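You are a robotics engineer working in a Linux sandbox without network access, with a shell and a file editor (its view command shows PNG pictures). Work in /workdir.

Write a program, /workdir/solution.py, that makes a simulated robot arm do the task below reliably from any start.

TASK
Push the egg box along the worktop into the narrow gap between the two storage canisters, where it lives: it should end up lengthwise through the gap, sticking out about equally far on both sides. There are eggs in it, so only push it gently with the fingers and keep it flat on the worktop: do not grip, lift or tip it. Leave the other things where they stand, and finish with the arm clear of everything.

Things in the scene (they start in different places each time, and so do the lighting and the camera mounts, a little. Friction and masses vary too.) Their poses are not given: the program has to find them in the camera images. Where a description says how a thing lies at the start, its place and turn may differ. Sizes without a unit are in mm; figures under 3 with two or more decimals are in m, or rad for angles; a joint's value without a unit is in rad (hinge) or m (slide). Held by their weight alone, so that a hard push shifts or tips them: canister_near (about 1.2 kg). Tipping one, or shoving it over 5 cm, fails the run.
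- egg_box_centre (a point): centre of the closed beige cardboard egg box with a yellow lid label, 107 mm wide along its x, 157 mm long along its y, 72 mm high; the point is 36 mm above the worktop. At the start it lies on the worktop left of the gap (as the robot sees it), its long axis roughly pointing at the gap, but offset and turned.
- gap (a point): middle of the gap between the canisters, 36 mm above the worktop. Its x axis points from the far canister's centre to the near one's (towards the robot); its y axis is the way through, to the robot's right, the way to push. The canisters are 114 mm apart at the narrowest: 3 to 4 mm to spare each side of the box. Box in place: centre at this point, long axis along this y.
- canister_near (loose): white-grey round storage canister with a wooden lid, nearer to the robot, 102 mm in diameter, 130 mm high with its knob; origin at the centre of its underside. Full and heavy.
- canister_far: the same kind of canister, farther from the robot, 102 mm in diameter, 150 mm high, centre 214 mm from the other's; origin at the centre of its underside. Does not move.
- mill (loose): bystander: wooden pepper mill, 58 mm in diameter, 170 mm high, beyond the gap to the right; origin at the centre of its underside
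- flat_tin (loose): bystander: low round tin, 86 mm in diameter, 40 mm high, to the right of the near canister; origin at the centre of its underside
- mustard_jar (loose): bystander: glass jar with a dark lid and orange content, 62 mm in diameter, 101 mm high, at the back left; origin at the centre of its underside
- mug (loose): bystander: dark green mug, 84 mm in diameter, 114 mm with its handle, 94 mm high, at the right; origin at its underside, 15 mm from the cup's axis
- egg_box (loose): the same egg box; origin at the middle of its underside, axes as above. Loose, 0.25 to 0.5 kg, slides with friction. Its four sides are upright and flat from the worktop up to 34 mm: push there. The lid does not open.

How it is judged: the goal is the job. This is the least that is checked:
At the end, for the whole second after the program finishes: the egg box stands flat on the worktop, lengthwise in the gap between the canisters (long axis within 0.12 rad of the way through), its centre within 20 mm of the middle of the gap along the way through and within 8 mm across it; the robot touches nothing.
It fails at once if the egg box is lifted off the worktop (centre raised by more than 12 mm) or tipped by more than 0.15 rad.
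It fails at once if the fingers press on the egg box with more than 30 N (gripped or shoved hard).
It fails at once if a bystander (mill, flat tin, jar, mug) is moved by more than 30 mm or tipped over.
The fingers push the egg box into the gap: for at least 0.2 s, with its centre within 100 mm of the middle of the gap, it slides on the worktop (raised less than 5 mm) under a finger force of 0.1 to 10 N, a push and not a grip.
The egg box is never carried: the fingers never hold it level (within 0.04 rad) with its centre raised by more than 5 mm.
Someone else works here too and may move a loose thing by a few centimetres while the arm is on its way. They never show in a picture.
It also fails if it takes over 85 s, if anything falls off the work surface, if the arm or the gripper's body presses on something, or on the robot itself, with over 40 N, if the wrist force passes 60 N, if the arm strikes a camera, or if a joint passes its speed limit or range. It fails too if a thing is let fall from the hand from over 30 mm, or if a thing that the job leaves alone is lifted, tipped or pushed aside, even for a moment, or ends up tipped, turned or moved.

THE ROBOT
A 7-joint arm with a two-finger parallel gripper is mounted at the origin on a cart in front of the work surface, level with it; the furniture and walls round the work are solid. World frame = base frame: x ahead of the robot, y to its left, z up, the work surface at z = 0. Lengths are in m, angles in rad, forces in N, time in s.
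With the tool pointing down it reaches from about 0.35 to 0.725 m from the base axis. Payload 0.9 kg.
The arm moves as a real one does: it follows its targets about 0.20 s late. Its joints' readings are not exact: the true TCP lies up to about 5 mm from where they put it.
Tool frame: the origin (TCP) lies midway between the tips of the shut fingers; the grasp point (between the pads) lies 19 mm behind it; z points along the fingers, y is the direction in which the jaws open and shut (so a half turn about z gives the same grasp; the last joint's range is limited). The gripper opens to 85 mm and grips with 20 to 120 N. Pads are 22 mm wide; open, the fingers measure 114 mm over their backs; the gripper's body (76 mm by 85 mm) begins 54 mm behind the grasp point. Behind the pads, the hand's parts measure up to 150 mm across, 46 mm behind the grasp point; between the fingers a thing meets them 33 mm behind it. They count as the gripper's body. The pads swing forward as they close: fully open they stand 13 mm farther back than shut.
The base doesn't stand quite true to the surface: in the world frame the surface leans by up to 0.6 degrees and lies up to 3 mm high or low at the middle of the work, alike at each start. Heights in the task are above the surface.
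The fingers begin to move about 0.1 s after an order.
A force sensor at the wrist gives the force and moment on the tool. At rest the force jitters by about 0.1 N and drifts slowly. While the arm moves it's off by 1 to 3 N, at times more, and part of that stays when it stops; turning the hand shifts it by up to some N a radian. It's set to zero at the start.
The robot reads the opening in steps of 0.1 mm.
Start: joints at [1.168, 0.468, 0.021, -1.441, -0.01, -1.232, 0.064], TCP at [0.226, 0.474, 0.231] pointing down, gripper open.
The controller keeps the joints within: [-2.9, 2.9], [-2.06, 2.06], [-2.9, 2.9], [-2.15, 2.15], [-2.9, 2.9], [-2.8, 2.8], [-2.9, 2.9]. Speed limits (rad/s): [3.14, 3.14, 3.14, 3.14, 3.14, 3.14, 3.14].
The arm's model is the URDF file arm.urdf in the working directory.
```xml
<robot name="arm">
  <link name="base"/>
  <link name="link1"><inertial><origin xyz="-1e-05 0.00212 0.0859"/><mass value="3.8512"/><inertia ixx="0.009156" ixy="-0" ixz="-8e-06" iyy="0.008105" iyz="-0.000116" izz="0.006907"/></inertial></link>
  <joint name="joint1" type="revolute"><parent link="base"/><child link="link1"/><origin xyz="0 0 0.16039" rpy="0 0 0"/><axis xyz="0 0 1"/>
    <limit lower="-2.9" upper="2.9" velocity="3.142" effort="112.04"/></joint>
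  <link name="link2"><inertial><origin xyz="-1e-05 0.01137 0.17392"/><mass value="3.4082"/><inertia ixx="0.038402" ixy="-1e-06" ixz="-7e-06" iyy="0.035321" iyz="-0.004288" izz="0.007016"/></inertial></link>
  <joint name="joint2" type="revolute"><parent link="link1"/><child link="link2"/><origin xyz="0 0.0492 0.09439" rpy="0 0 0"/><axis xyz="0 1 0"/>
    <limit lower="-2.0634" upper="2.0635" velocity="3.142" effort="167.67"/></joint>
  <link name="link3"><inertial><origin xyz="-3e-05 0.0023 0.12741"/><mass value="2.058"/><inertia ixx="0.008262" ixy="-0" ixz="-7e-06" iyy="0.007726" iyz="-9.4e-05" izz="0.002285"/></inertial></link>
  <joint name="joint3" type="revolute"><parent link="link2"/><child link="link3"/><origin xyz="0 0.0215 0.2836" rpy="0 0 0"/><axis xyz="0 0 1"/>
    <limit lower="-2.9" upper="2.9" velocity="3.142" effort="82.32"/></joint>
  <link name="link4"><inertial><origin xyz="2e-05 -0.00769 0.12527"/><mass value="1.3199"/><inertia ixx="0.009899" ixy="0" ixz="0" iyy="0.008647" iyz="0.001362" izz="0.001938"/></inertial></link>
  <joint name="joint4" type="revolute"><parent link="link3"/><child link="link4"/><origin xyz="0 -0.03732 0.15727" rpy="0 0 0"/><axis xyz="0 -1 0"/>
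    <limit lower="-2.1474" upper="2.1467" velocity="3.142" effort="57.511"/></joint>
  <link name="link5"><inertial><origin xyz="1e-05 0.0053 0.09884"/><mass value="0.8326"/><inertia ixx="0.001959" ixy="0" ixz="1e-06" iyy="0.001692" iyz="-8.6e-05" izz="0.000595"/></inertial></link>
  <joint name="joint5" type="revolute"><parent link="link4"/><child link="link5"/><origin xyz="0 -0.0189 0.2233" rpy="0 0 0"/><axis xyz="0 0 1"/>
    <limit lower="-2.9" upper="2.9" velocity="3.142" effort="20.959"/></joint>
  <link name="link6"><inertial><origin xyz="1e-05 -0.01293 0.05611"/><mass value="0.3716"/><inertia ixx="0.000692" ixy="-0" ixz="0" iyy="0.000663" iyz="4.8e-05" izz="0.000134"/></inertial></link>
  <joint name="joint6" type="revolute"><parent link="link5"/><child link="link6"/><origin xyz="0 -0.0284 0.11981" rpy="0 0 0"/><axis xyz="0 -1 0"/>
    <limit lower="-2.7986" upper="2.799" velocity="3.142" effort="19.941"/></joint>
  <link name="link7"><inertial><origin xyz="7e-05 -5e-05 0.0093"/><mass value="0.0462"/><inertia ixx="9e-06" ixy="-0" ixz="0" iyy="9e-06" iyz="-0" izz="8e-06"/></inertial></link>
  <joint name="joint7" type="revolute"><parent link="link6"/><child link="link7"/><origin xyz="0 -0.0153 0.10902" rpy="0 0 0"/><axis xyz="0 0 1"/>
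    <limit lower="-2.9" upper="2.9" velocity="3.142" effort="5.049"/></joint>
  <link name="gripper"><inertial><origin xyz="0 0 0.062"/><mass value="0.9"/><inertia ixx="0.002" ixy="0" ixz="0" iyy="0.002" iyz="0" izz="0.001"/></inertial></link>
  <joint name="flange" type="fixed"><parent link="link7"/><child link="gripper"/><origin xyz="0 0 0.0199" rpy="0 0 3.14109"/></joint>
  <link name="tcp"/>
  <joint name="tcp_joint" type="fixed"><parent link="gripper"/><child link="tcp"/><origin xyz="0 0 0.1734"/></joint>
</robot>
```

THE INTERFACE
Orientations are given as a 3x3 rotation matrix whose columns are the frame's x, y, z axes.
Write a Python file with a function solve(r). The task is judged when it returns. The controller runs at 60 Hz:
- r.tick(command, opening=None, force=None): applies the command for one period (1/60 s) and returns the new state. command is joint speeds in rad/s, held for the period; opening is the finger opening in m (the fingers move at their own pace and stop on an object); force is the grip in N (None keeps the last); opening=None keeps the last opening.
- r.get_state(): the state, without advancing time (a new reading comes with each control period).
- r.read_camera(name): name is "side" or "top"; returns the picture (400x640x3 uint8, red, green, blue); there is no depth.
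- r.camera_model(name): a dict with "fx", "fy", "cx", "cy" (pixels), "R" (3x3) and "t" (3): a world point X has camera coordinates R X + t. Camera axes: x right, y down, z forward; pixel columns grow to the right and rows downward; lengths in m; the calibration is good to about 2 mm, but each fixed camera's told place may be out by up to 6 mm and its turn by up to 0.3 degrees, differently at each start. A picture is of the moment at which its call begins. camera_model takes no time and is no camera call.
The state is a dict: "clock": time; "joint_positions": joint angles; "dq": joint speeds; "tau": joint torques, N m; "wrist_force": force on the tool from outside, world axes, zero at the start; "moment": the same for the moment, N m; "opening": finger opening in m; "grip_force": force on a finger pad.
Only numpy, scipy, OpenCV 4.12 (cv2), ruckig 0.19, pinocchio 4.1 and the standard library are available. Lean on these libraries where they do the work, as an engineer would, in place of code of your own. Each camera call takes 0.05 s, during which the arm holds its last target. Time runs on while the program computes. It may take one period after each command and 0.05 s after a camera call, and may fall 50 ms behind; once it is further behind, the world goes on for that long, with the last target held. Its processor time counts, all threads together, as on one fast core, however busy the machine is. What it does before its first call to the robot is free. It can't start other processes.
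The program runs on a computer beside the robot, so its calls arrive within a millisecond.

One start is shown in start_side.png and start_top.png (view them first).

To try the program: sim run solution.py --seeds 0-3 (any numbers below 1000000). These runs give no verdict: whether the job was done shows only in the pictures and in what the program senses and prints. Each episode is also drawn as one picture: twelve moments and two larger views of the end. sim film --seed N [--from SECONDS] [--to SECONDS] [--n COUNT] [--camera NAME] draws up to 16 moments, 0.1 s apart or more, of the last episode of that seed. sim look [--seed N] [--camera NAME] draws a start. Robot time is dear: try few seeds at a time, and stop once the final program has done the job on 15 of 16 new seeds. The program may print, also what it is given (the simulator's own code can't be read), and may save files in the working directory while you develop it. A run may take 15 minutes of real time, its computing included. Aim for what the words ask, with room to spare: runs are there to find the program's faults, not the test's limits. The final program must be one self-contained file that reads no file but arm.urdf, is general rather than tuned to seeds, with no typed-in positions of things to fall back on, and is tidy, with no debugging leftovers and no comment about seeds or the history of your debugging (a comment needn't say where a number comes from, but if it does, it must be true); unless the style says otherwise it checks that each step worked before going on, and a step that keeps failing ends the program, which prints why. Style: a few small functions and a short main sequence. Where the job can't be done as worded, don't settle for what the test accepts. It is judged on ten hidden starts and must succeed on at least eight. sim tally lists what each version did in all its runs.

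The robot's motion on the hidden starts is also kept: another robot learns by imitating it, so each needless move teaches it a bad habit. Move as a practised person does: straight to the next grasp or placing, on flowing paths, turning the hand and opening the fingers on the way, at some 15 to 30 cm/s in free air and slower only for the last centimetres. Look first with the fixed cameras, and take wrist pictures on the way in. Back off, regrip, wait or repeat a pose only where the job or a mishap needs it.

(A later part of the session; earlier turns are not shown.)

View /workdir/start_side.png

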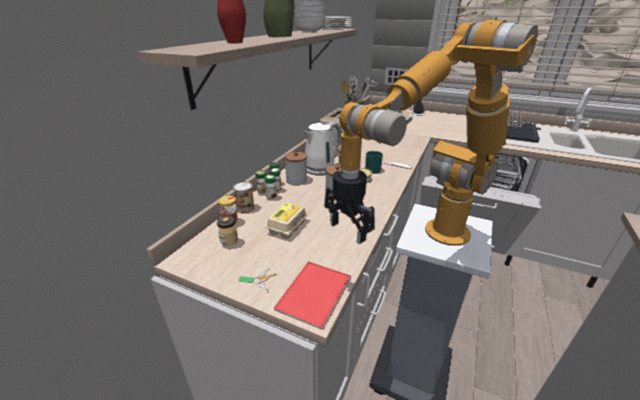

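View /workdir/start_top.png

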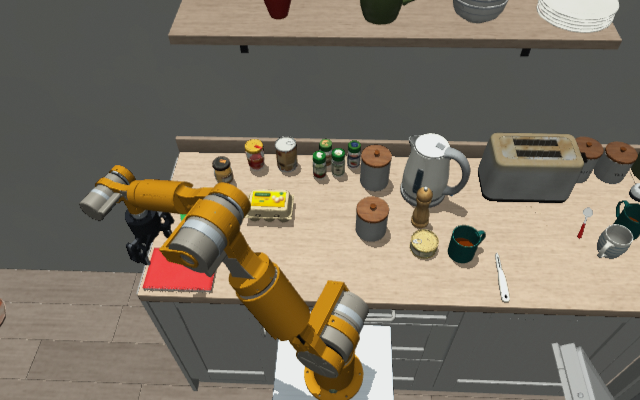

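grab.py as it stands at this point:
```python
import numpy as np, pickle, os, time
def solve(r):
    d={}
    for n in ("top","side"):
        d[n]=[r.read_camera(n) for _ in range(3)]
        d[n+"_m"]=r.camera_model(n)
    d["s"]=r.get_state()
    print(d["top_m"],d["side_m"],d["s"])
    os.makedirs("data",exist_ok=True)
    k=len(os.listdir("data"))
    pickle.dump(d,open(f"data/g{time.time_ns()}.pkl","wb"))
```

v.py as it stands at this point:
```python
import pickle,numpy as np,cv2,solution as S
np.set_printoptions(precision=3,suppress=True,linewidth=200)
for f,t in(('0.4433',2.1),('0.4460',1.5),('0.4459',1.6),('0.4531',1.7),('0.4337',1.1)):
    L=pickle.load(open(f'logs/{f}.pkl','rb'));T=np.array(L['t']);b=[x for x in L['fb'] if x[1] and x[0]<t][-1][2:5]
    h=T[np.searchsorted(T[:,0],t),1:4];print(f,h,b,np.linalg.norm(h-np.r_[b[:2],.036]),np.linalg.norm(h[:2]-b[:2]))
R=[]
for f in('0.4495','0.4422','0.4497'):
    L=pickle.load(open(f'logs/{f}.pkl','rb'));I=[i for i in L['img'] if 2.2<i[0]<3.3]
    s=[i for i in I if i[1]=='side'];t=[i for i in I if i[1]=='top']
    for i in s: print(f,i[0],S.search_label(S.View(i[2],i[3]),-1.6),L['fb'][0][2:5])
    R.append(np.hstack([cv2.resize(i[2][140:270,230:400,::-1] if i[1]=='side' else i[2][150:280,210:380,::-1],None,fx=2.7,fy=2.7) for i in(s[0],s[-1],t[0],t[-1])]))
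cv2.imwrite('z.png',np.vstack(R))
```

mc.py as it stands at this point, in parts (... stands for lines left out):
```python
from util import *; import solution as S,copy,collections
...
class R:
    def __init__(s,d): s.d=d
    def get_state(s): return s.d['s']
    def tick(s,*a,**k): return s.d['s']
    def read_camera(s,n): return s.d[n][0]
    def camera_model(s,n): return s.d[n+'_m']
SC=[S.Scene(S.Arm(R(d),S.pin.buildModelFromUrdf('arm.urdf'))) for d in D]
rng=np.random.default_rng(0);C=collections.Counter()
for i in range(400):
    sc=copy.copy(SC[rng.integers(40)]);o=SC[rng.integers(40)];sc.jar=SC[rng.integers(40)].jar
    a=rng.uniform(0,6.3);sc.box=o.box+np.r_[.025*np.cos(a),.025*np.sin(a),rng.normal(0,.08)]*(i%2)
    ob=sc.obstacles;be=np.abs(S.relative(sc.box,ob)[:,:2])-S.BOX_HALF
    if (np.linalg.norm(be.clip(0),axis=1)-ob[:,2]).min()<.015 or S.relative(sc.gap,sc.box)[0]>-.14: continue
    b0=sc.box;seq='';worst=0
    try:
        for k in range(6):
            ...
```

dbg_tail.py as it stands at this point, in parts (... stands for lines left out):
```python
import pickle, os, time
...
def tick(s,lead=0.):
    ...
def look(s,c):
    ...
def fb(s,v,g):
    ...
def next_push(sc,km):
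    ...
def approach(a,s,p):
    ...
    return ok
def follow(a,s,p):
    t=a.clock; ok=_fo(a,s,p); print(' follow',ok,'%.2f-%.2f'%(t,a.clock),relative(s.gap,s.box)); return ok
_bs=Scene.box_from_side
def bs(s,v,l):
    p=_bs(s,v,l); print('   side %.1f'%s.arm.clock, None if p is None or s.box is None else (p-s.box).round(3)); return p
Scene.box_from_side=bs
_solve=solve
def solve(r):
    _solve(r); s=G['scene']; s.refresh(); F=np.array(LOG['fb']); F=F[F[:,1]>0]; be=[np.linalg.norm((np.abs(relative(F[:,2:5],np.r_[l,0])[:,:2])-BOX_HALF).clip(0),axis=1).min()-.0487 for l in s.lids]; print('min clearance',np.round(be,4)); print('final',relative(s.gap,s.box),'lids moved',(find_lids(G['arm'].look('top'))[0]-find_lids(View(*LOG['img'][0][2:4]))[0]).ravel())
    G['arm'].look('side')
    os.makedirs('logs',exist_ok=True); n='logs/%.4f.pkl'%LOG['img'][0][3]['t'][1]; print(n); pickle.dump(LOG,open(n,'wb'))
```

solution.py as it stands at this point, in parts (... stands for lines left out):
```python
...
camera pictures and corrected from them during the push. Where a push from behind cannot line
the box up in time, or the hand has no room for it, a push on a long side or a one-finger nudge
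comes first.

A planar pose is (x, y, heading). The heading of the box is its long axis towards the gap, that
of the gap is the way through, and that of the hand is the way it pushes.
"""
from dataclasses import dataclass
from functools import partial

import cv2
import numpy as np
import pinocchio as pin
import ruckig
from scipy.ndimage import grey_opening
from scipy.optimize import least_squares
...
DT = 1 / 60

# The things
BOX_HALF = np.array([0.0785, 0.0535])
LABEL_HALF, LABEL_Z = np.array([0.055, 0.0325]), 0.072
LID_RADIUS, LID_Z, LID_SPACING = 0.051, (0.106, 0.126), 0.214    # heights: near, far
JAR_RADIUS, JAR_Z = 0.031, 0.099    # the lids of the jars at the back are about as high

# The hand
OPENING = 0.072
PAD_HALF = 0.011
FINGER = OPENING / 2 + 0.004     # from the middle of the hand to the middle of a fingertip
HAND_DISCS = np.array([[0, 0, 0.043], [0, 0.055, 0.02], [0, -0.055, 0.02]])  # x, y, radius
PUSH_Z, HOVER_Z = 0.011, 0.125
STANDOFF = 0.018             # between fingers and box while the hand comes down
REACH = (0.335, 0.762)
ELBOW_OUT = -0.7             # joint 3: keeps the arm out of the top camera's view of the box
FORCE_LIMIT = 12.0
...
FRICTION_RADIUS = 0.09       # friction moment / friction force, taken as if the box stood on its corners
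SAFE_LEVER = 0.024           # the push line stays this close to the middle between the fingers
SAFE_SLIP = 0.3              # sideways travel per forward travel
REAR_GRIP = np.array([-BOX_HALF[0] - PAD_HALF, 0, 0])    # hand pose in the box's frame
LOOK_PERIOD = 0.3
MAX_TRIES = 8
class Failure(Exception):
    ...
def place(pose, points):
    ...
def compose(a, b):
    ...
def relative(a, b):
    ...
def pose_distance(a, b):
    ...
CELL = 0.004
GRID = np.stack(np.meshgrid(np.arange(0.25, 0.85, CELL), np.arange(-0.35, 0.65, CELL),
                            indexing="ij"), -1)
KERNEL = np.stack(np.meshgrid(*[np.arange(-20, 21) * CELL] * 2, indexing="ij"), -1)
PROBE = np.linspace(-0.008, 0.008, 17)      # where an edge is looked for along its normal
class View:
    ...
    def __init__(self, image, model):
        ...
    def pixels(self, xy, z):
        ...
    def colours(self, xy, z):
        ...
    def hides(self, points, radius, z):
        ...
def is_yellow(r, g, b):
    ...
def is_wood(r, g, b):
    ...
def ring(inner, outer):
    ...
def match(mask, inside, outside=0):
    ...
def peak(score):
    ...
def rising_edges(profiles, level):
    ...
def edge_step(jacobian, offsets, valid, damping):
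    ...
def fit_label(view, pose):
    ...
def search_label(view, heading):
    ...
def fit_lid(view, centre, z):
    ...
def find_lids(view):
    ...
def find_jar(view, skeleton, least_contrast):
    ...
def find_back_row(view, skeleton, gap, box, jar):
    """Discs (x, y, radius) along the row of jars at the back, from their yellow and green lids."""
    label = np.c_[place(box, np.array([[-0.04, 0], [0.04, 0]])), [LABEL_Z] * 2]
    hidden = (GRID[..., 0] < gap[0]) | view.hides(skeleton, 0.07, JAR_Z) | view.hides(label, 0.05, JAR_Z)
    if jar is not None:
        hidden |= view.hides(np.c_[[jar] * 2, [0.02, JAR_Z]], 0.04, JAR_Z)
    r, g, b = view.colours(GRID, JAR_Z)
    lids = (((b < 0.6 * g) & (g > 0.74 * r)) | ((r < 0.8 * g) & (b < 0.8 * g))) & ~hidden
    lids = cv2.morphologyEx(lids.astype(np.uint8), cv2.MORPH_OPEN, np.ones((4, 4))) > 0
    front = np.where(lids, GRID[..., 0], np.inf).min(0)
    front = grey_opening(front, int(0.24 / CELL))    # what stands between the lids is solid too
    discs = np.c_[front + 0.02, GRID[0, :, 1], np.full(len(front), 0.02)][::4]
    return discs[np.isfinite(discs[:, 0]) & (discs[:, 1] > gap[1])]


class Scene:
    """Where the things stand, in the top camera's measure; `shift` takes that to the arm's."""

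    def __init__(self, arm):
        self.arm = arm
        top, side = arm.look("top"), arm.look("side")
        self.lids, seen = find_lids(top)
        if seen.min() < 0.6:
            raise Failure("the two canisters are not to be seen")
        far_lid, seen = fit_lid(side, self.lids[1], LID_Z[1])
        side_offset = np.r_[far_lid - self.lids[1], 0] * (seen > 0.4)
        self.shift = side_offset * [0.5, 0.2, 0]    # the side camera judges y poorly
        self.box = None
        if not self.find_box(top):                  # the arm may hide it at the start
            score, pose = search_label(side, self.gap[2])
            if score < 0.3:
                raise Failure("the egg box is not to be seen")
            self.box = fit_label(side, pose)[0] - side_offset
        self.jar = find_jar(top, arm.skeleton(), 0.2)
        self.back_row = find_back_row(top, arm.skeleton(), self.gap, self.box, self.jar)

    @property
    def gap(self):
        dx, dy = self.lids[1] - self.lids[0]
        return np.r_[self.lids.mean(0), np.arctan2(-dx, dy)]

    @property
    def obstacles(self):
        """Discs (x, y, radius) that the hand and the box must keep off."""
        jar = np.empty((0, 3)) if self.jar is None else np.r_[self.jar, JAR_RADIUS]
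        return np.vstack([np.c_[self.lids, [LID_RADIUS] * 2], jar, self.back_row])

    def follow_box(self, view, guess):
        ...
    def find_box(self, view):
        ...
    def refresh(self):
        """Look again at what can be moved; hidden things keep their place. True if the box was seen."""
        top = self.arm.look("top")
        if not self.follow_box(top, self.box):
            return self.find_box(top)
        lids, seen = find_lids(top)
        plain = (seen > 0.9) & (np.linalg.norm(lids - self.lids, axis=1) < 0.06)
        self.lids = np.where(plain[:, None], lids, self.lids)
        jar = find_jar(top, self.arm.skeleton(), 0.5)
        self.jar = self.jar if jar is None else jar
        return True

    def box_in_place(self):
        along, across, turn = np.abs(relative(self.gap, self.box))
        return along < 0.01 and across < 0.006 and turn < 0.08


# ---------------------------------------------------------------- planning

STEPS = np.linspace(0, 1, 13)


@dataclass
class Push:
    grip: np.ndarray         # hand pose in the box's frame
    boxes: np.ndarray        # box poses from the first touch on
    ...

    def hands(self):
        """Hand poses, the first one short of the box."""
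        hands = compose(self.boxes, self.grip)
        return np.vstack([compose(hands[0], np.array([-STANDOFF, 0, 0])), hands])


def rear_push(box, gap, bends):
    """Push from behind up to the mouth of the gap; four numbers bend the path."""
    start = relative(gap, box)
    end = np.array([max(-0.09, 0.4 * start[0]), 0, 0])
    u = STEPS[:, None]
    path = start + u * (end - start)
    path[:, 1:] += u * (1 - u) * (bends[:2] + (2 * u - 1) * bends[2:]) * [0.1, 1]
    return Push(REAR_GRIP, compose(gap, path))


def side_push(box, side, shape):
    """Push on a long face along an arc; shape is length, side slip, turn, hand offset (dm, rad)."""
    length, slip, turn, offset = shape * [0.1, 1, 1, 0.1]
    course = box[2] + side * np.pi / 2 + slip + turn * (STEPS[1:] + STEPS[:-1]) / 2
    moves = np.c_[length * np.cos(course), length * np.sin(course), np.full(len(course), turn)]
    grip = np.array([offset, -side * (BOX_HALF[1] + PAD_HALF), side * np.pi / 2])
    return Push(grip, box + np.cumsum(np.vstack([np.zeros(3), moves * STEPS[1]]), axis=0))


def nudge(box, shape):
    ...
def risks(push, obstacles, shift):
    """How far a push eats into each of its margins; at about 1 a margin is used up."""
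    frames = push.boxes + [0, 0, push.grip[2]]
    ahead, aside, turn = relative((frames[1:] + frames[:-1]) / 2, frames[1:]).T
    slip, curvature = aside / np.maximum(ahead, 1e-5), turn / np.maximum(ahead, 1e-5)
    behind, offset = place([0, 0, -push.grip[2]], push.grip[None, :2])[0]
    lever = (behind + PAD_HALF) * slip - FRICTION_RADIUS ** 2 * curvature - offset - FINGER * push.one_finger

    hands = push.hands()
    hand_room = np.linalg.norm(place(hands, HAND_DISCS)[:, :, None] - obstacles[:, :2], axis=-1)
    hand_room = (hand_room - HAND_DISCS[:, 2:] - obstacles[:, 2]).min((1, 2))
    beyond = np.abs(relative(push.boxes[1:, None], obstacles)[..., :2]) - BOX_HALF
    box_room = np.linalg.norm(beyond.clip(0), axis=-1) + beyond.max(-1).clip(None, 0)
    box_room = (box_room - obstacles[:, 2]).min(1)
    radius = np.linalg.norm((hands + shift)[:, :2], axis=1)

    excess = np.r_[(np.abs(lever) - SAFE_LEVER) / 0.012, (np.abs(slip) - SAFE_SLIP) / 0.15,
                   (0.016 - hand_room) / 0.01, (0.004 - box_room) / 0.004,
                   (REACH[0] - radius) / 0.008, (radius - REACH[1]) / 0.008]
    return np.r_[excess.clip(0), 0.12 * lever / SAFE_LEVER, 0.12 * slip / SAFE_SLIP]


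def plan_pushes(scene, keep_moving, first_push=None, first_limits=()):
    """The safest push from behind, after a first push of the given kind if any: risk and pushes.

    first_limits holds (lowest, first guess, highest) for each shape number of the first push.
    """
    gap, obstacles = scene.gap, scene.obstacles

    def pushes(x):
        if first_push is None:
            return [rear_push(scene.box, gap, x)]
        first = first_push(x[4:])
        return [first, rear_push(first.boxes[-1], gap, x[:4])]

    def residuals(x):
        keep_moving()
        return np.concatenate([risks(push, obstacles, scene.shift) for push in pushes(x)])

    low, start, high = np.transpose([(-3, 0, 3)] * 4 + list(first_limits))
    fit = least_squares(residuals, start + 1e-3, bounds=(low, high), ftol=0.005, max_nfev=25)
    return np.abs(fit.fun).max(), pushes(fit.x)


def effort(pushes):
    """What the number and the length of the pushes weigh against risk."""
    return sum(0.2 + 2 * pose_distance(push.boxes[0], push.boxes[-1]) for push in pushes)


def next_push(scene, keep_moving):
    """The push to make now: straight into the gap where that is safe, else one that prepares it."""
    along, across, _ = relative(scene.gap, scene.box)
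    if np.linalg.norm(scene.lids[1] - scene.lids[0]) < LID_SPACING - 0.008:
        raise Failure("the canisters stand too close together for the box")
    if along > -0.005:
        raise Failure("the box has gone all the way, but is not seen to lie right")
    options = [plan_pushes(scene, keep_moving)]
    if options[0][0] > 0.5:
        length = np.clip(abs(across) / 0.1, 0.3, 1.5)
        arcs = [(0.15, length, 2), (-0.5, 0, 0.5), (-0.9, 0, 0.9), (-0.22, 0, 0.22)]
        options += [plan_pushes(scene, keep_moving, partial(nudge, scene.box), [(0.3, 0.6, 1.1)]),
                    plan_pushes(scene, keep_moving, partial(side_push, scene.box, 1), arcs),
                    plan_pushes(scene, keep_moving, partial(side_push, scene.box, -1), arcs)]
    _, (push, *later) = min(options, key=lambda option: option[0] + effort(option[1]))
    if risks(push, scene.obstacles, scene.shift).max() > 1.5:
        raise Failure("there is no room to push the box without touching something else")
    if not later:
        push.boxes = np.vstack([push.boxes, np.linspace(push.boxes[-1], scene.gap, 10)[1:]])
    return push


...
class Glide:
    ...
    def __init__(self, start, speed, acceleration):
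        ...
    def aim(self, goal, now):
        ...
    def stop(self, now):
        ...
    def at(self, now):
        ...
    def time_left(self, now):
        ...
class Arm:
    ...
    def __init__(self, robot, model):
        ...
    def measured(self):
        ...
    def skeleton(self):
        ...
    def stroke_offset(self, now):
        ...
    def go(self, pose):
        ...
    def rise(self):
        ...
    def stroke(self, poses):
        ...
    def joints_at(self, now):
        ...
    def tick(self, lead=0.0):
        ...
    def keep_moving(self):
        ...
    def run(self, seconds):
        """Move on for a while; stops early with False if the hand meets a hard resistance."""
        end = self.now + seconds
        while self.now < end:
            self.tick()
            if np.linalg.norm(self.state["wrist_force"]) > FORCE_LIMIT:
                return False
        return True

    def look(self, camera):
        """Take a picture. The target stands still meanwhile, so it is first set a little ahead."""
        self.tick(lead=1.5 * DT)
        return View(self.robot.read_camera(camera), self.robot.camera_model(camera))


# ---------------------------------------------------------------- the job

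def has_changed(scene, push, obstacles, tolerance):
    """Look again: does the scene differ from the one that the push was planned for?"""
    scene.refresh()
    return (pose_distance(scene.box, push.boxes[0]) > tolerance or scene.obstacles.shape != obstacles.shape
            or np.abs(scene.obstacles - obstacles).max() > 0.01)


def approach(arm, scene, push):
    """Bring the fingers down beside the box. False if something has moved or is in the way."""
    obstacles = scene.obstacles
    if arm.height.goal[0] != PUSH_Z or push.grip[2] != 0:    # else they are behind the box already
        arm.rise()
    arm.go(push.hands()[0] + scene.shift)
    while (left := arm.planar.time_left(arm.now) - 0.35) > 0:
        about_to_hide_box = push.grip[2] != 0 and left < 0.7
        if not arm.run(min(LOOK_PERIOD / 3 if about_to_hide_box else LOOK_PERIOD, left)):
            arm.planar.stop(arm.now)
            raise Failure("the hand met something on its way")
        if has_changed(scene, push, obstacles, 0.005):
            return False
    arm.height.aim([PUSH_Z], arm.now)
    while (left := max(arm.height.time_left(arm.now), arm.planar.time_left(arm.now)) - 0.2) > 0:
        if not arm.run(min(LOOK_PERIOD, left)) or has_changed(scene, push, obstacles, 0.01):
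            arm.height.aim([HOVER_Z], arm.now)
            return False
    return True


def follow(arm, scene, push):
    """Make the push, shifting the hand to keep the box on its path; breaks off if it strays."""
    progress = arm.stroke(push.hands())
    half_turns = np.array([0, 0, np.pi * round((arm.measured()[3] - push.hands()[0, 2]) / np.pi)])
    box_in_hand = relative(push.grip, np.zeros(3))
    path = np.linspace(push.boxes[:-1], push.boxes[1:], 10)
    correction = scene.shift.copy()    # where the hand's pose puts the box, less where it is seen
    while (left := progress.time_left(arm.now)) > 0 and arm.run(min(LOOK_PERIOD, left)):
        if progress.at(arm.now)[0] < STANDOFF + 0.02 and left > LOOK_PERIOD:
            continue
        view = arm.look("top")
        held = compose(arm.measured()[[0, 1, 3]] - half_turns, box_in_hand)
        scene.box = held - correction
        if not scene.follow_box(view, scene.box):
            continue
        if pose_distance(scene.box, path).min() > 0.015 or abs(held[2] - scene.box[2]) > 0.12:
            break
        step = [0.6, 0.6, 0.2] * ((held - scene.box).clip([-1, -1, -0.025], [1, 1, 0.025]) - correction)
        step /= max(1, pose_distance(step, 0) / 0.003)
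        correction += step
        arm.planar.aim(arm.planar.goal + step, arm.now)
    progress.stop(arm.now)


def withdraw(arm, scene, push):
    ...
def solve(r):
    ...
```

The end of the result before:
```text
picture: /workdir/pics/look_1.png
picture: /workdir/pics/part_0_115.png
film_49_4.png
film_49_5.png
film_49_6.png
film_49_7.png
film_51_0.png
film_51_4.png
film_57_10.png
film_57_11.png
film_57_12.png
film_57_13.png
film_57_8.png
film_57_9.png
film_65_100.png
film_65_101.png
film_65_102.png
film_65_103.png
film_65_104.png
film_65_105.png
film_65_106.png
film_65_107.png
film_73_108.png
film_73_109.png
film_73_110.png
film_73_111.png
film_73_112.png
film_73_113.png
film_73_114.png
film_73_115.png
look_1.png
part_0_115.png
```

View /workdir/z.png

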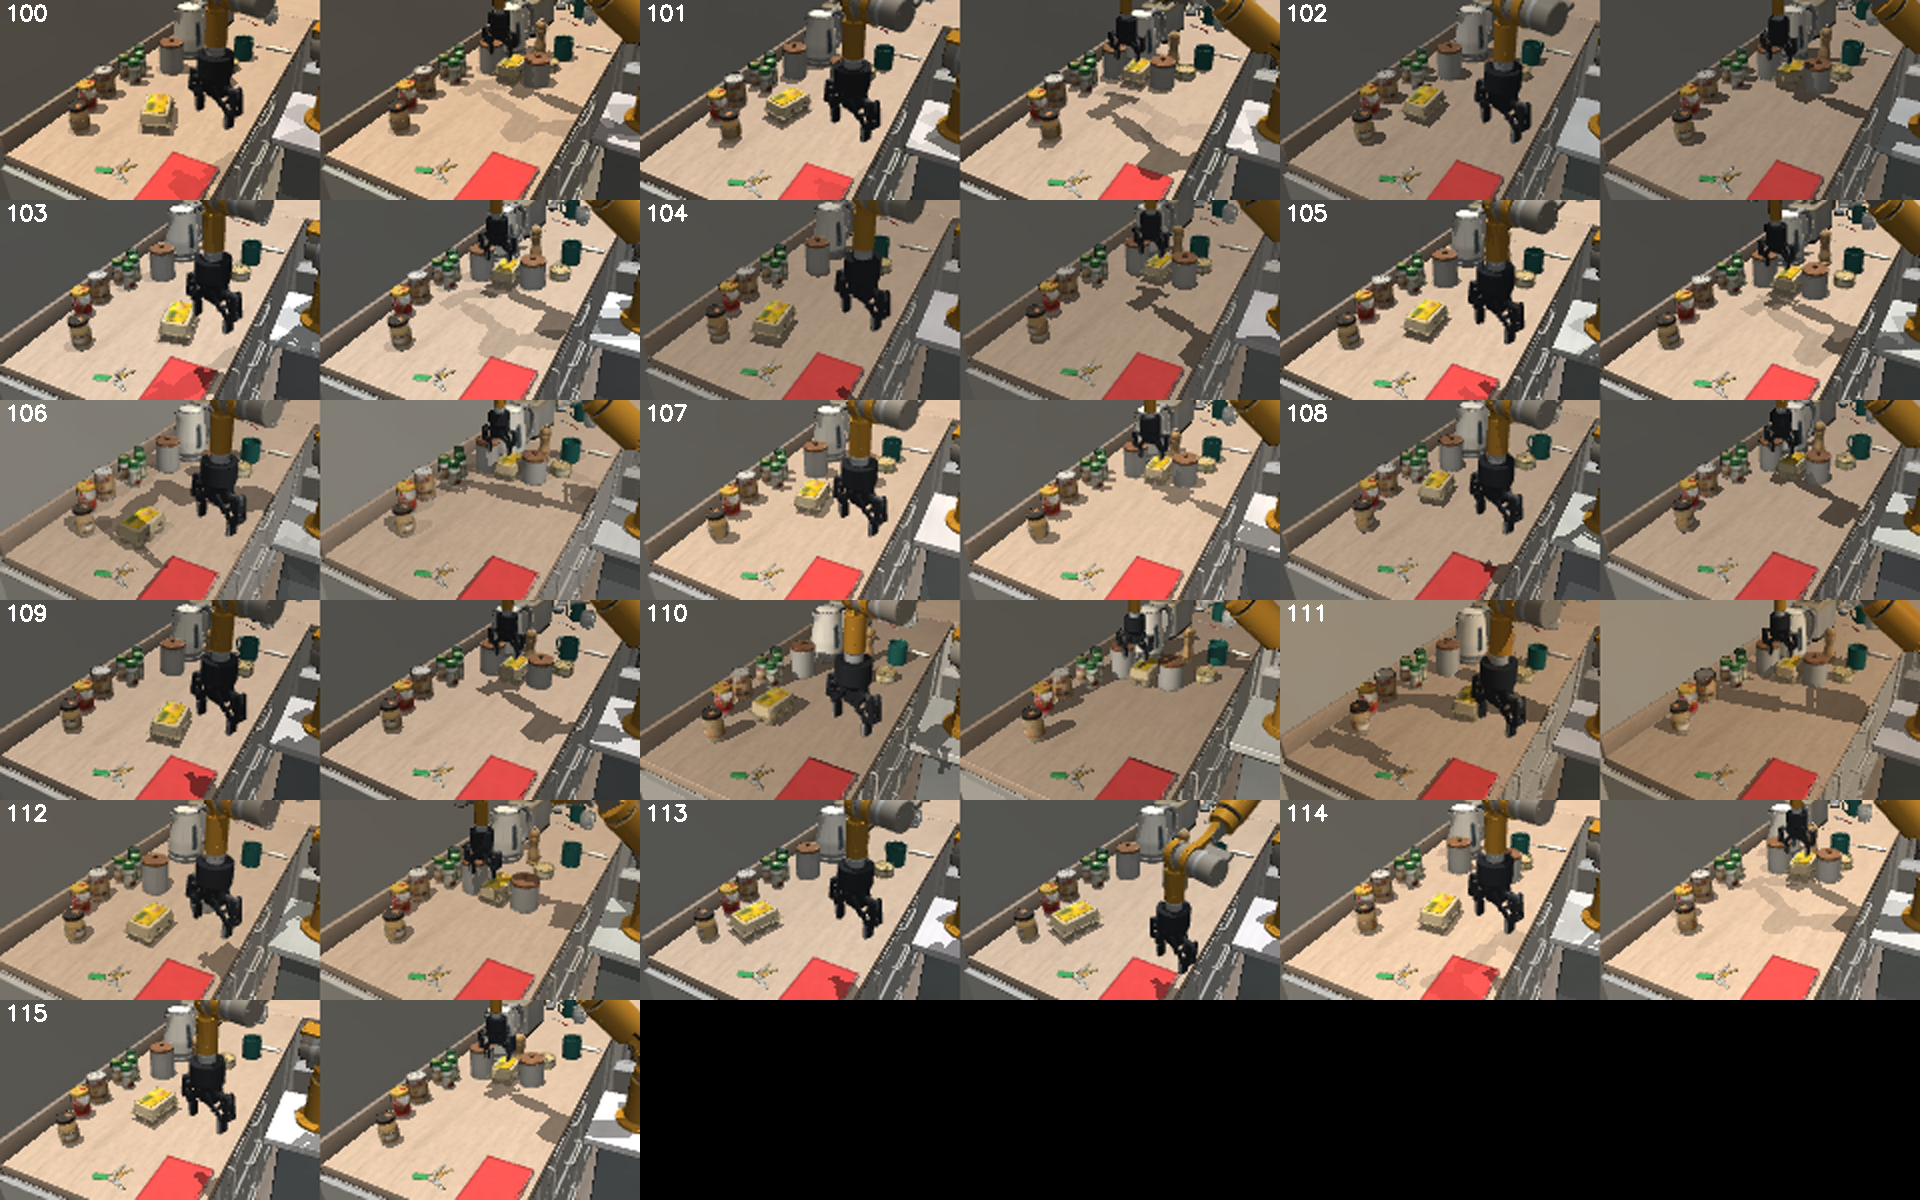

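```bash
cd /workdir; for s in $(seq 100 115); do sim film --seed $s --camera top --n 2; done | tail -3; python -c "
import cv2;print(cv2.imread('pics/part_0_115.png').shape)"; ls pics | grep part
```

View /workdir/pics/part_0_115.png

```text
picture: /workdir/pics/part_14_113.png
picture: /workdir/pics/part_15_114.png
picture: /workdir/pics/part_16_115.png
(450, 1200, 3)
part_0_115.png
part_10_109.png
part_11_110.png
part_12_111.png
part_13_112.png
part_14_113.png
part_15_114.png
part_16_115.png
part_1_100.png
part_2_101.png
part_3_102.png
part_4_103.png
part_5_104.png
part_6_105.png
part_7_106.png
part_8_107.png
part_9_108.png
```

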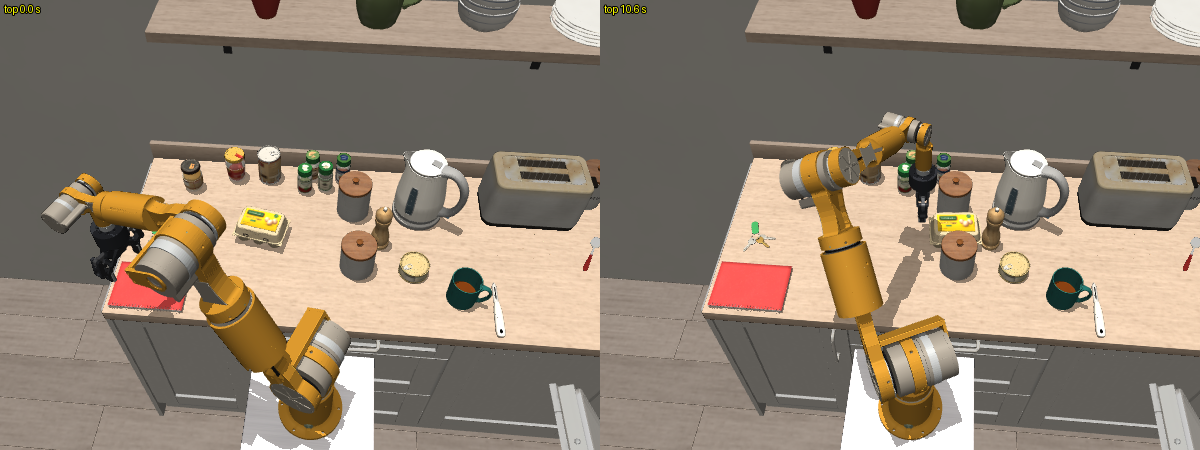

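```bash
cd /workdir; sim run grab.py --seeds 113 | grep seed;  sim run grab.py --seeds 115 | grep seed; python - <<'E'
s=open('solution.py').read()
def rep(a,b):
    global s
    assert a in s,a
    s=s.replace(a,b)
rep("class Scene:",'''def find_beyond(view, gap, lids):
    """Discs (x, y, radius) of the mill and the flat tin, which may stand just beyond the gap."""
    beyond = relative(gap, np.dstack([GRID, GRID[..., 0]]))[..., 0] > 0.03
    mill = 0
    for z, radius in ((0.012, 0.028), (0.145, 0.022)):    # foot and head
        r, g, b = view.colours(GRID, z)
        wood = (b / r < np.median(b / r) - 0.15) & (r > 1.2 * g) & (b > 0.3 * g)
        for xy, lid_z in zip(lids, LID_Z):
            wood &= ~view.hides(np.c_[[xy] * 2, [lid_z] * 2], LID_RADIUS, z)
        mill = mill + match(wood, ring(0, radius)) / 2
    r, g, b = view.colours(GRID, TIN_Z)
    yellowness = (2 * g - r - b) / g
    brass = (yellowness > np.median(yellowness) + 0.08) & (r > 0.95 * g)
    tin = match(brass, ring(0, TIN_RADIUS), 0.5 * ring(TIN_RADIUS + 0.004, TIN_RADIUS + 0.016))
    found = [(*peak(mill * beyond), MILL_RADIUS), (*peak(tin * beyond), TIN_RADIUS)]
    view.dbg=found
    return np.array([[*xy, radius] for score, xy, radius in found if score > 0.55]).reshape(-1, 3)


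class Scene:''')
rep("\n# The hand\n","MILL_RADIUS, TIN_RADIUS, TIN_Z = 0.029, 0.043, 0.04\n\n# The hand\n")
open('solution.py','w').write(s)
E
cat > v.py <<'E'
exec(open('mc.py').read().split('rng=')[0])
T=[]
for n,(sc,d) in enumerate(zip(SC,D)):
    top=S.View(d['top'][0],d['top_m']);B=S.find_beyond(top,sc.gap,sc.lids)
    be=np.abs(S.relative(sc.gap,B)[:,:2])-S.BOX_HALF
    print(n,['%.2f'%f[0] for f in top.dbg],(np.linalg.norm(be.clip(0),axis=1)+be.max(1).clip(None,0)-B[:,2]).round(3))
    res=.0015;im=rect(d['top'][0],d['top_m'],0.,.3,.75,-.4,.02,res)[...,::-1].copy()
    px=lambda xy:(int((.02-xy[1])/res),int((.75-xy[0])/res))
    for ob in B: cv2.circle(im,px(ob),int(ob[2]/res),(0,0,255),1)
    cv2.polylines(im,[np.array([px(v) for v in S.place(sc.gap,np.array([[1,1],[1,-1],[-1,-1],[-1,1]])*S.BOX_HALF)])],True,(255,0,0),1)
    cv2.putText(im,str(n),(5,20),0,.7,(255,255,255),2);T.append(im)
cv2.imwrite('t.png',np.vstack([np.hstack(T[i:i+7]) for i in range(0,42,7)]))
sc=SC[40];print(sc.box,sc.gap,sc.jar,sc.shift,sc.back_row[-10:])
pp=S.plan_pushes
def rec(*a):
    o=pp(*a);r=S.risks(o[1][0],sc.obstacles,sc.shift);print(o[0],o[1][0].grip,[x.max().round(2) for x in np.split(r,np.cumsum([12,12,14,12,14,14]))],o[1][0].hands()[0]);return o
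S.plan_pushes=rec
try:S.next_push(sc,lambda:0)
except Exception as e:print(e)
E
python v.py
```

View /workdir/t.png

```text
seed 113: ran (1.6 s)
seed 115: ran (1.6 s)
0 ['0.96', '0.91'] [0.063 0.06 ]
1 ['0.97', '0.89'] [0.341 0.213]
2 ['0.55', '0.86'] [0.149 0.142]
3 ['0.91', '0.91'] [0.151 0.074]
4 ['0.89', '0.93'] [0.025 0.078]
5 ['0.92', '0.89'] [0.1   0.054]
6 ['0.91', '0.92'] [0.149 0.072]
7 ['0.95', '0.90'] [0.109 0.103]
8 ['0.93', '0.91'] [0.052 0.14 ]
9 ['0.95', '0.91'] [0.317 0.219]
10 ['0.93', '0.89'] [0.065 0.071]
11 ['0.97', '0.90'] [0.111 0.057]
12 ['0.96', '0.89'] [0.08  0.067]
13 ['0.88', '0.87'] [0.064 0.076]
14 ['0.96', '0.89'] [0.086 0.083]
15 ['0.92', '0.92'] [0.105 0.083]
16 ['0.96', '0.90'] [0.1   0.085]
17 ['0.95', '0.90'] [0.081 0.124]
18 ['0.98', '0.88'] [0.112 0.068]
19 ['0.94', '0.90'] [0.044 0.042]
20 ['0.62', '0.90'] [0.139 0.043]
21 ['0.96', '0.93'] [0.097 0.066]
22 ['0.96', '0.92'] [0.086 0.07 ]
23 ['0.92', '0.89'] [0.159 0.113]
24 ['0.90', '0.93'] [0.085 0.103]
25 ['0.68', '0.92'] [0.123 0.049]
26 ['0.92', '0.91'] [0.074 0.089]
27 ['0.96', '0.90'] [0.093 0.071]
28 ['0.96', '0.90'] [0.084 0.047]
29 ['0.95', '0.90'] [0.137 0.075]
30 ['0.90', '0.88'] [0.127 0.07 ]
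31 ['0.21', '0.89'] [0.052]
32 ['0.93', '0.89'] [0.193 0.136]
33 ['0.98', '0.93'] [0.278 0.2  ]
34 ['0.79', '0.90'] [0.175 0.054]
35 ['0.93', '0.89'] [0.052 0.098]
36 ['0.73', '0.93'] [ 0.103 -0.024]
37 ['0.98', '0.88'] [0.042 0.111]
38 ['0.91', '0.92'] [0.132 0.133]
39 ['0.99', '0.90'] [0.048 0.088]
40 ['0.97', '0.91'] [0.089 0.101]
41 ['0.73', '0.91'] [-0.032  0.069]
[ 0.637  0.334 -1.884] [ 0.561 -0.081 -1.538] [0.734 0.442] [0.002 0.001 0.   ] [[0.762 0.178 0.02 ]
 [0.762 0.194 0.02 ]
 [0.762 0.21  0.02 ]
 [0.762 0.226 0.02 ]
 [0.762 0.242 0.02 ]
 [0.762 0.258 0.02 ]
 [0.762 0.274 0.02 ]
 [0.762 0.29  0.02 ]
 [0.762 0.306 0.02 ]
 [0.766 0.322 0.02 ]]
4.953366635269657 [-0.089  0.     0.   ] [np.float64(0.0), np.float64(0.0), np.float64(4.14), np.float64(0.0), np.float64(0.0), np.float64(4.95), np.float64(0.06)] [ 0.67   0.436 -1.884]
1.8884136305258452 [-0.089 -0.04   0.   ] [np.float64(0.0), np.float64(0.0), np.float64(1.61), np.float64(0.0), np.float64(0.0), np.float64(1.89), np.float64(0.0)] [ 0.632  0.449 -1.884]
4.424531542261051 [ 0.022 -0.065  1.571] [np.float64(0.11), np.float64(0.56), np.float64(0.0), np.float64(0.0), np.float64(0.0), np.float64(0.0), np.float64(-0.13)] [ 0.551  0.339 -0.314]
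2.538714613948837 [ 0.022  0.065 -1.571] [np.float64(0.0), np.float64(0.0), np.float64(2.54), np.float64(0.0), np.float64(0.0), np.float64(0.59), np.float64(-0.02)] [ 0.708  0.288 -3.455]
there is no room to push the box without touching something else
```

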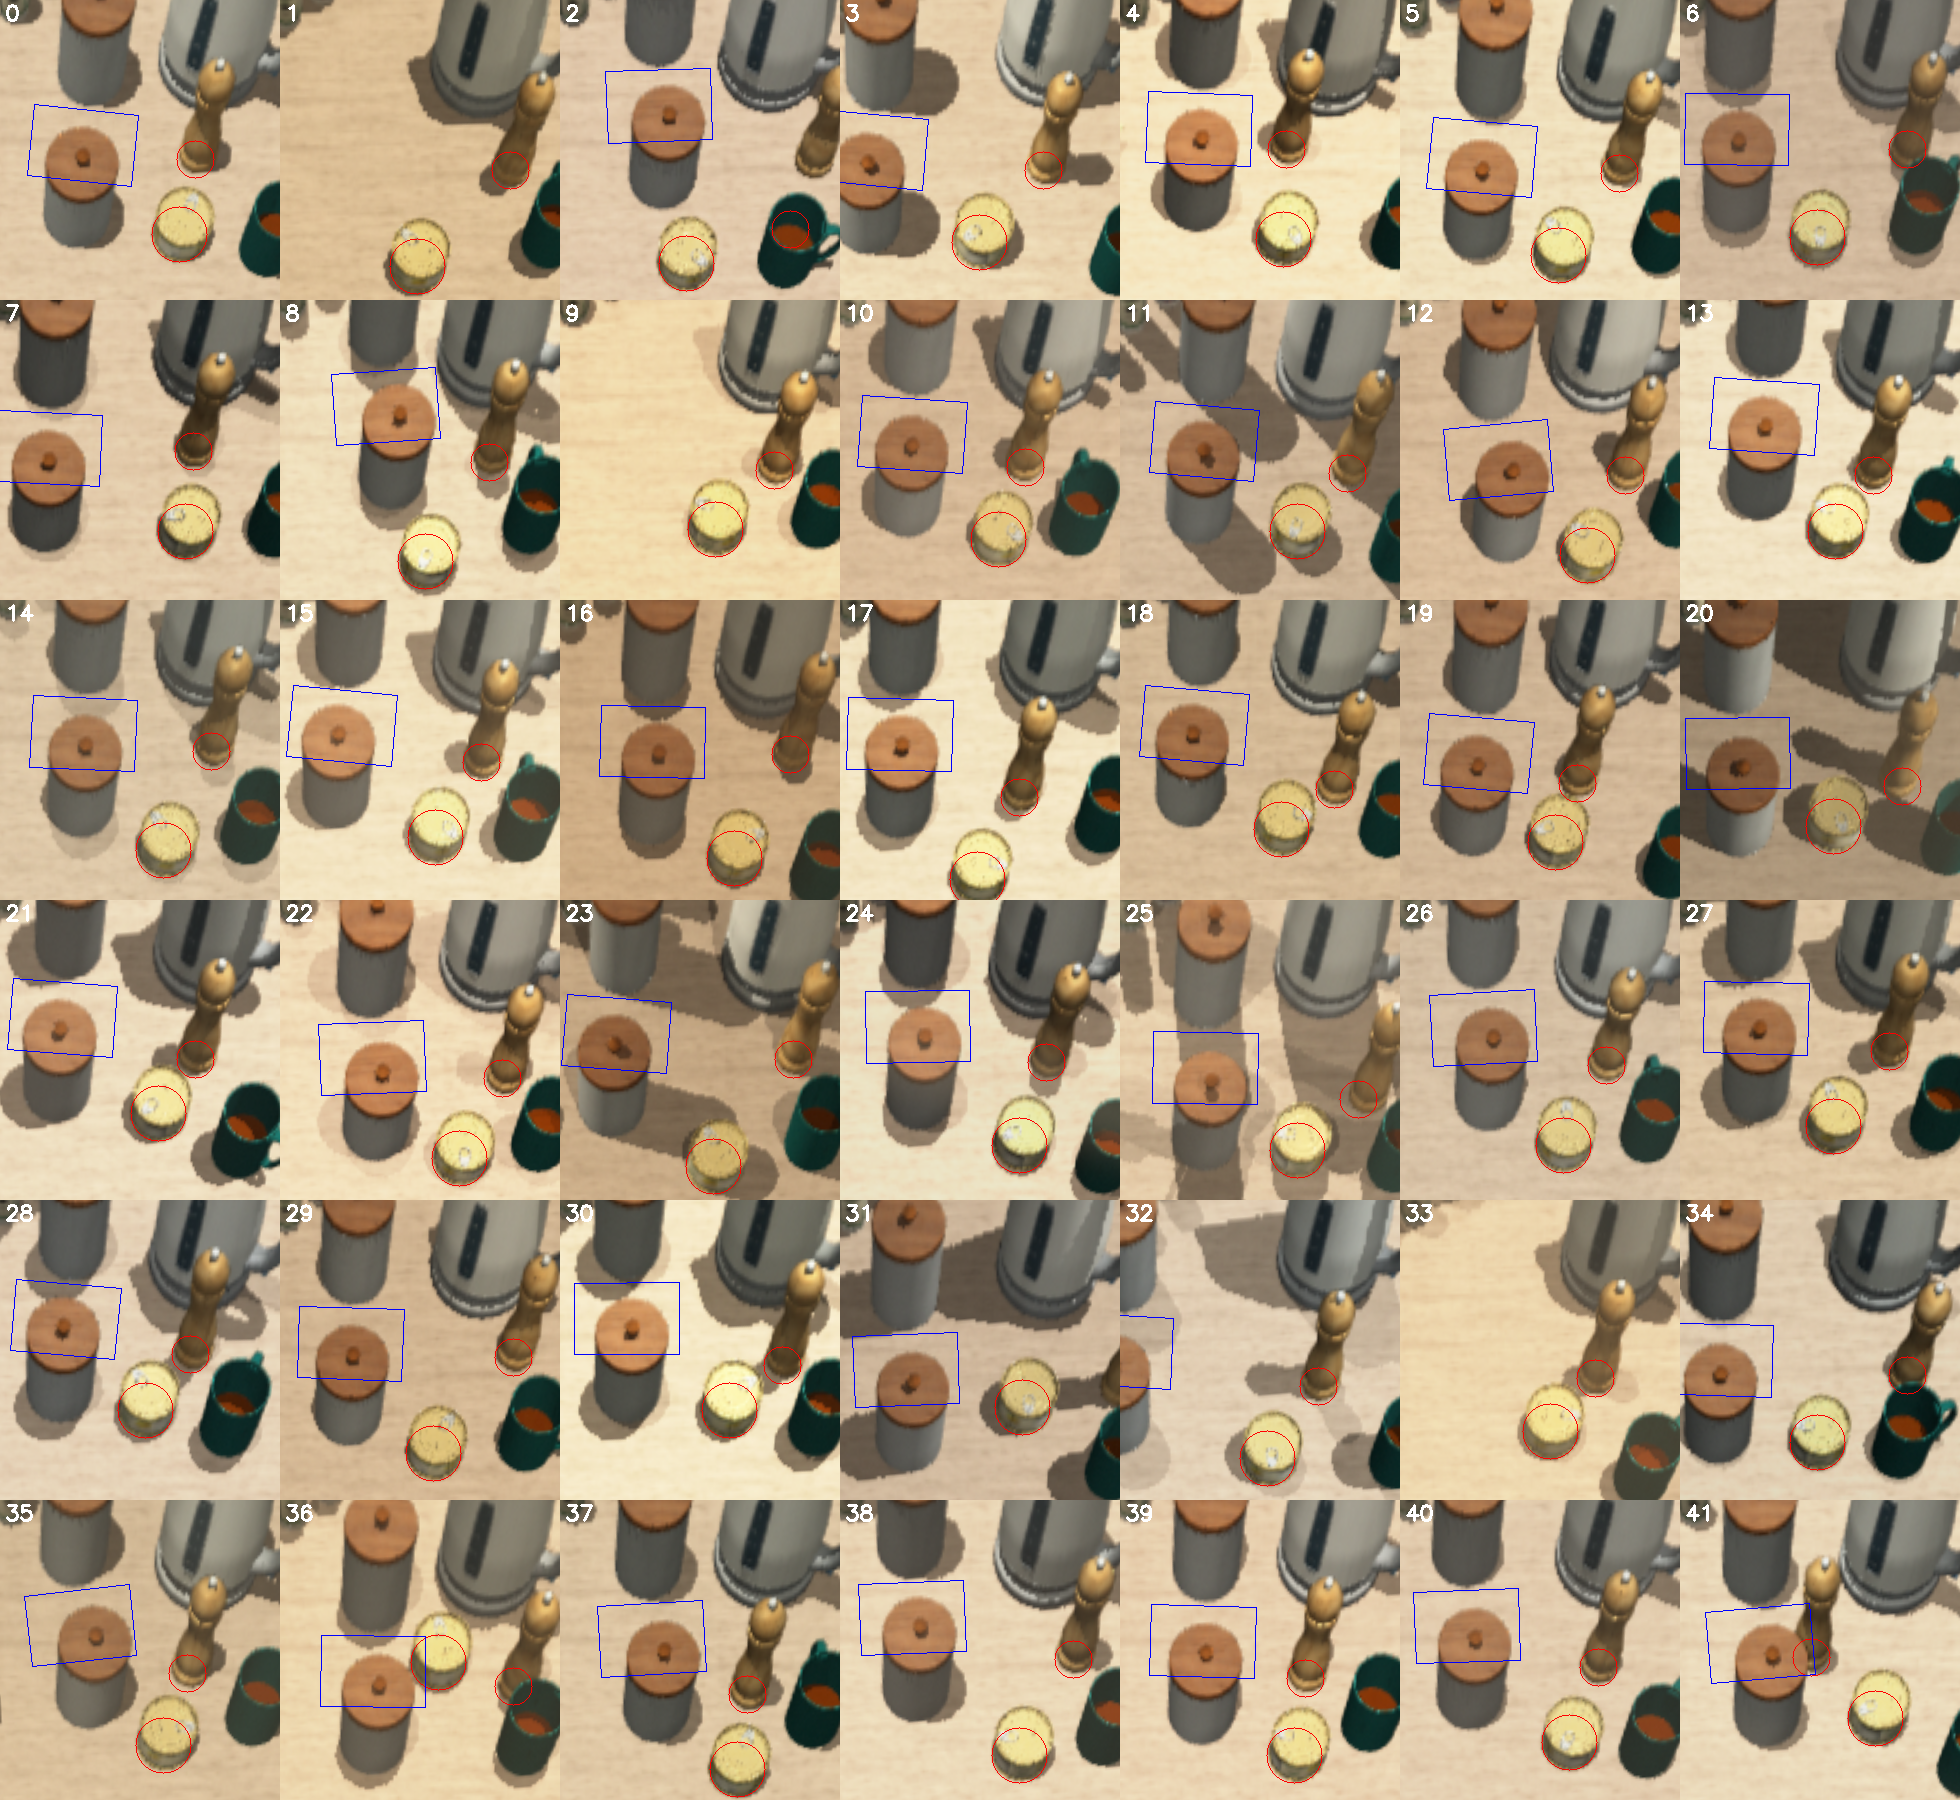

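```bash
cd /workdir; python - <<'E'
s=open('solution.py').read()
def rep(a,b):
    global s
    assert a in s,a
    s=s.replace(a,b)
def block(a,b,new):
    global s
    i=s.index(a);j=s.index(b) if b else len(s)
    s=s[:i]+new+s[j:]
rep("    view.dbg=found\n","")
rep("from dataclasses","from copy import copy\nfrom dataclasses")
rep("from functools import partial\n","")
rep("class Scene:",'''def shortfall(gap, discs):
    """How far short of the middle of the gap the box must stop to leave the discs untouched."""
    along, across, _ = relative(gap, discs).T
    reach = (discs[:, 2] + 0.004) ** 2 - (np.abs(across) - BOX_HALF[1]).clip(0) ** 2
    return np.max(BOX_HALF[0] + np.sqrt(reach.clip(0)) - along, where=reach > 0, initial=0.0)


class Scene:''')
rep("self.gap, self.box, self.jar)\n","self.gap, self.box, self.jar)\n        self.shortfall = shortfall(self.gap, find_beyond(top, self.gap, self.lids))\n")
rep("""    @property
    def obstacles""",'''    @property
    def goal(self):
        return compose(self.gap, np.array([-self.shortfall, 0, 0]))

    @property
    def obstacles''')
rep("""        self.jar = self.jar if jar is None else jar
""","""        self.jar = self.jar if jar is None else jar
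        if relative(self.gap, self.box)[0] < -0.12:    # nearer, the label could be taken for the tin
            self.shortfall = shortfall(self.gap, find_beyond(top, self.gap, self.lids))
""")
block("    def box_in_place","\n\n# ---------------------------------------------------------------- planning",'''    def differs_from(self, other, tolerance):
        return (pose_distance(self.box, other.box) > tolerance or self.shortfall > other.shortfall + 0.005
                or self.obstacles.shape != other.obstacles.shape
                or np.abs(self.obstacles - other.obstacles).max() > 0.01)

    def box_at_goal(self):
        along, across, turn = np.abs(relative(self.goal, self.box))
        return along < 0.01 and across < 0.006 and turn < 0.08
''')
block("def side_push","def risks",'''def first_push(box, face, shape):
    """Push along an arc; shape is length, side slip, turn and the hand's offset along the face.

    Faces 1 and -1 are the near and the far long side. Face 0 is the rear, nudged with the far
    finger alone, for where the whole hand has no room. Lengths in the shape are in dm.
    """
    length, slip, turn, offset = shape * [0.1, 1, 1, 0.1]
    course = box[2] + face * np.pi / 2 + slip + turn * (STEPS[1:] + STEPS[:-1]) / 2
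    moves = np.c_[length * np.cos(course), length * np.sin(course), np.full(len(course), turn)]
    boxes = box + np.cumsum(np.vstack([np.zeros(3), moves * STEPS[1]]), axis=0)
    if face == 0:
        return Push(REAR_GRIP + [0, offset - FINGER, 0], boxes, one_finger=True)
    return Push(np.array([offset, -face * (BOX_HALF[1] + PAD_HALF), face * np.pi / 2]), boxes)


''')
rep(" - offset - FINGER * push.one_finger\n"," - offset\n    if push.one_finger:    # the push line has to pass through that finger\n        lever = 10 * (lever - FINGER)\n")
block("def plan_pushes","def effort",'''def plan_pushes(scene, keep_moving, face=None):
    """The safest push from behind, after a first push on the given face if any: risk and pushes."""
    gap, obstacles = scene.gap, scene.obstacles

    def pushes(x):
        if face is None:
            return [rear_push(scene.box, gap, x)]
        first = first_push(scene.box, face, x[4:])
        return [first, rear_push(first.boxes[-1], gap, x[:4])]

    def residuals(x):
        keep_moving()
        return np.concatenate([risks(push, obstacles, scene.shift) for push in pushes(x)])

    limits = [(-3, 0, 3)] * 4    # lowest, first guess, highest
    if face == 0:
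        limits += [(0.3, 0.6, 1.1), (-0.3, 0, 0.3), (-0.15, 0, 0.15), (-0.33, -0.02, 0)]
    elif face is not None:
        length = np.clip(abs(relative(gap, scene.box)[1]) / 0.1, 0.3, 1.5)
        limits += [(0.15, length, 2), (-0.5, 0, 0.5), (-0.9, 0, 0.9), (-0.22, 0, 0.22)]
    low, start, high = np.transpose(limits)
    fit = least_squares(residuals, start + 1e-3, bounds=(low, high), ftol=0.005, max_nfev=25)
    return np.abs(fit.fun).max(), pushes(fit.x)


''')
block("        length = np.clip(abs(across)","    _, (push, *later)","        options += [plan_pushes(scene, keep_moving, face) for face in (0, 1, -1)]\n")
rep("    along, across, _ = relative(scene.gap, scene.box)\n    if np.linalg","    if np.linalg")
rep("if along > -0.005:","if relative(scene.goal, scene.box)[0] > -0.005:")
rep("np.linspace(push.boxes[-1], scene.gap, 10)","np.linspace(push.boxes[-1], scene.goal, 10)")
rep("def rear_push(box, gap, bends)","def rear_push(box, gap, bends)")
block("def has_changed","def follow(",'''def approach(arm, scene, push):
    """Bring the fingers down beside the box. False if something has moved or is in the way."""
    planned = copy(scene)
    if arm.height.goal[0] != PUSH_Z or push.grip[2] != 0:    # else they are behind the box already
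        arm.rise()
    arm.go(push.hands()[0] + scene.shift)
    while (left := arm.planar.time_left(arm.now) - 0.35) > 0:
        about_to_hide_box = push.grip[2] != 0 and left < 0.7
        if not arm.run(min(LOOK_PERIOD / 3 if about_to_hide_box else LOOK_PERIOD, left)):
            arm.planar.stop(arm.now)
            raise Failure("the hand met something on its way")
        if scene.refresh() and scene.differs_from(planned, 0.005):
            return False
    arm.height.aim([PUSH_Z], arm.now)
    while (left := max(arm.height.time_left(arm.now), arm.planar.time_left(arm.now)) - 0.2) > 0:
        if not arm.run(min(LOOK_PERIOD, left)) or (scene.refresh() and scene.differs_from(planned, 0.01)):
            arm.height.aim([HOVER_Z], arm.now)
            return False
    return True


''')
block("def solve","",'''def report(scene):
    along, across, turn = relative(scene.gap, scene.box)
    if scene.shortfall > 0.01:
        print(f"Not done: something stands in the box's place, so it is left {-1000 * along:.0f} mm short.")
    else:
        print(f"The box is in the gap: {1000 * along:+.1f} mm along, {1000 * across:+.1f} mm across, "
              f"{turn:+.3f} rad.")


def solve(r):
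    arm = Arm(r, pin.buildModelFromUrdf("arm.urdf"))
    try:
        scene = Scene(arm)
        for _ in range(MAX_TRIES):
            push = next_push(scene, arm.keep_moving)
            if approach(arm, scene, push):
                follow(arm, scene, push)
                withdraw(arm, scene, push)
            if scene.refresh() and scene.box_at_goal():
                report(scene)
                break
        else:
            raise Failure(f"the box is not in place after {MAX_TRIES} tries")
    except Failure as reason:
        print("Stopped:", reason)
    if arm.height.goal[0] < HOVER_Z:
        arm.rise()
    arm.run(max(arm.height.time_left(arm.now), 0) + 0.3)
''')
open('solution.py','w').write(s)
s=open('mc.py').read()
s=s.replace("rng.integers(40)","rng.integers(42)")
s=s.replace("rng=np","print([round(c.shortfall,3) for c in SC])\nfor k in(3,26,40):\n  p=S.next_push(SC[k],lambda:0);print(k,p.grip,S.relative(p.boxes[0],p.boxes[-1]),S.risks(p,SC[k].obstacles,SC[k].shift).max())\nrng=np")
open('mc.py','w').write(s)
s=open('dbg_tail.py').read()
block("_bs=Scene","_solve=solve","")
open('dbg_tail.py','w').write(s)
E
OMP_NUM_THREADS=1 python mc.py
```

```text
[np.float64(0.0), np.float64(0.0), np.float64(0.0), np.float64(0.0), np.float64(0.0), np.float64(0.0), np.float64(0.0), np.float64(0.0), np.float64(0.0), np.float64(0.0), np.float64(0.0), np.float64(0.0), np.float64(0.0), np.float64(0.0), np.float64(0.0), np.float64(0.0), np.float64(0.0), np.float64(0.0), np.float64(0.0), np.float64(0.0), np.float64(0.0), np.float64(0.0), np.float64(0.0), np.float64(0.0), np.float64(0.0), np.float64(0.0), np.float64(0.0), np.float64(0.0), np.float64(0.0), np.float64(0.0), np.float64(0.0), np.float64(0.0), np.float64(0.0), np.float64(0.0), np.float64(0.0), np.float64(0.0), np.float64(0.028), np.float64(0.0), np.float64(0.0), np.float64(0.0), np.float64(0.0), np.float64(0.036)]
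3 [-0.089 -0.04   0.   ] [ 0.034  0.    -0.001] 0.0006491833399957513
26 [-0.089 -0.066  0.   ] [0.038 0.002 0.126] 0.00040513490068214136
40 [-0.089 -0.066  0.   ] [0.046 0.004 0.144] 0.007935018830521057
fnR 0.15 [ 0.616  0.294 -1.876] [-0.374  0.046 -0.309] [ 0.572 -0.08  -1.567] [0.69  0.406]
nnnns! 0.50 [ 0.626  0.247 -1.637] [-0.322  0.142 -0.1  ] [ 0.495 -0.079 -1.537] [0.73  0.402]
nnR 0.25 [ 0.486  0.332 -1.857] [-0.416 -0.109 -0.206] [ 0.562 -0.092 -1.652] [0.698 0.426]
! 0.00 [ 0.662  0.334 -2.002] [-0.412  0.114 -0.464] [ 0.561 -0.081 -1.538] [0.734 0.442]
! 0.00 [ 0.626  0.247 -1.637] [-0.322  0.142 -0.1  ] [ 0.495 -0.079 -1.537] [0.67  0.378]
! 0.00 [ 0.651  0.273 -1.603] [-0.371  0.06   0.048] [ 0.562 -0.092 -1.652] [0.69  0.406]
nnfR 0.07 [ 0.553  0.316 -1.152] [-0.421  0.002  0.449] [ 0.538 -0.105 -1.602] [0.65  0.414]
! 0.00 [ 0.626  0.247 -1.637] [-0.36   0.057  0.025] [ 0.537 -0.107 -1.661] [0.662 0.382]
! 0.00 [ 0.616  0.269 -1.911] [-0.379  0.069 -0.253] [ 0.513 -0.103 -1.658] [0.67  0.386]
snn! 0.12 [ 0.57   0.271 -1.272] [-0.391  0.096  0.208] [ 0.51  -0.128 -1.48 ] [0.706 0.374]
Counter({'R': 207, 'sR': 107, 'nR': 20, 'fR': 6, '!': 5, 'fnR': 1, 'nnnns!': 1, 'nnR': 1, 'nnfR': 1, 'snn!': 1})
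```

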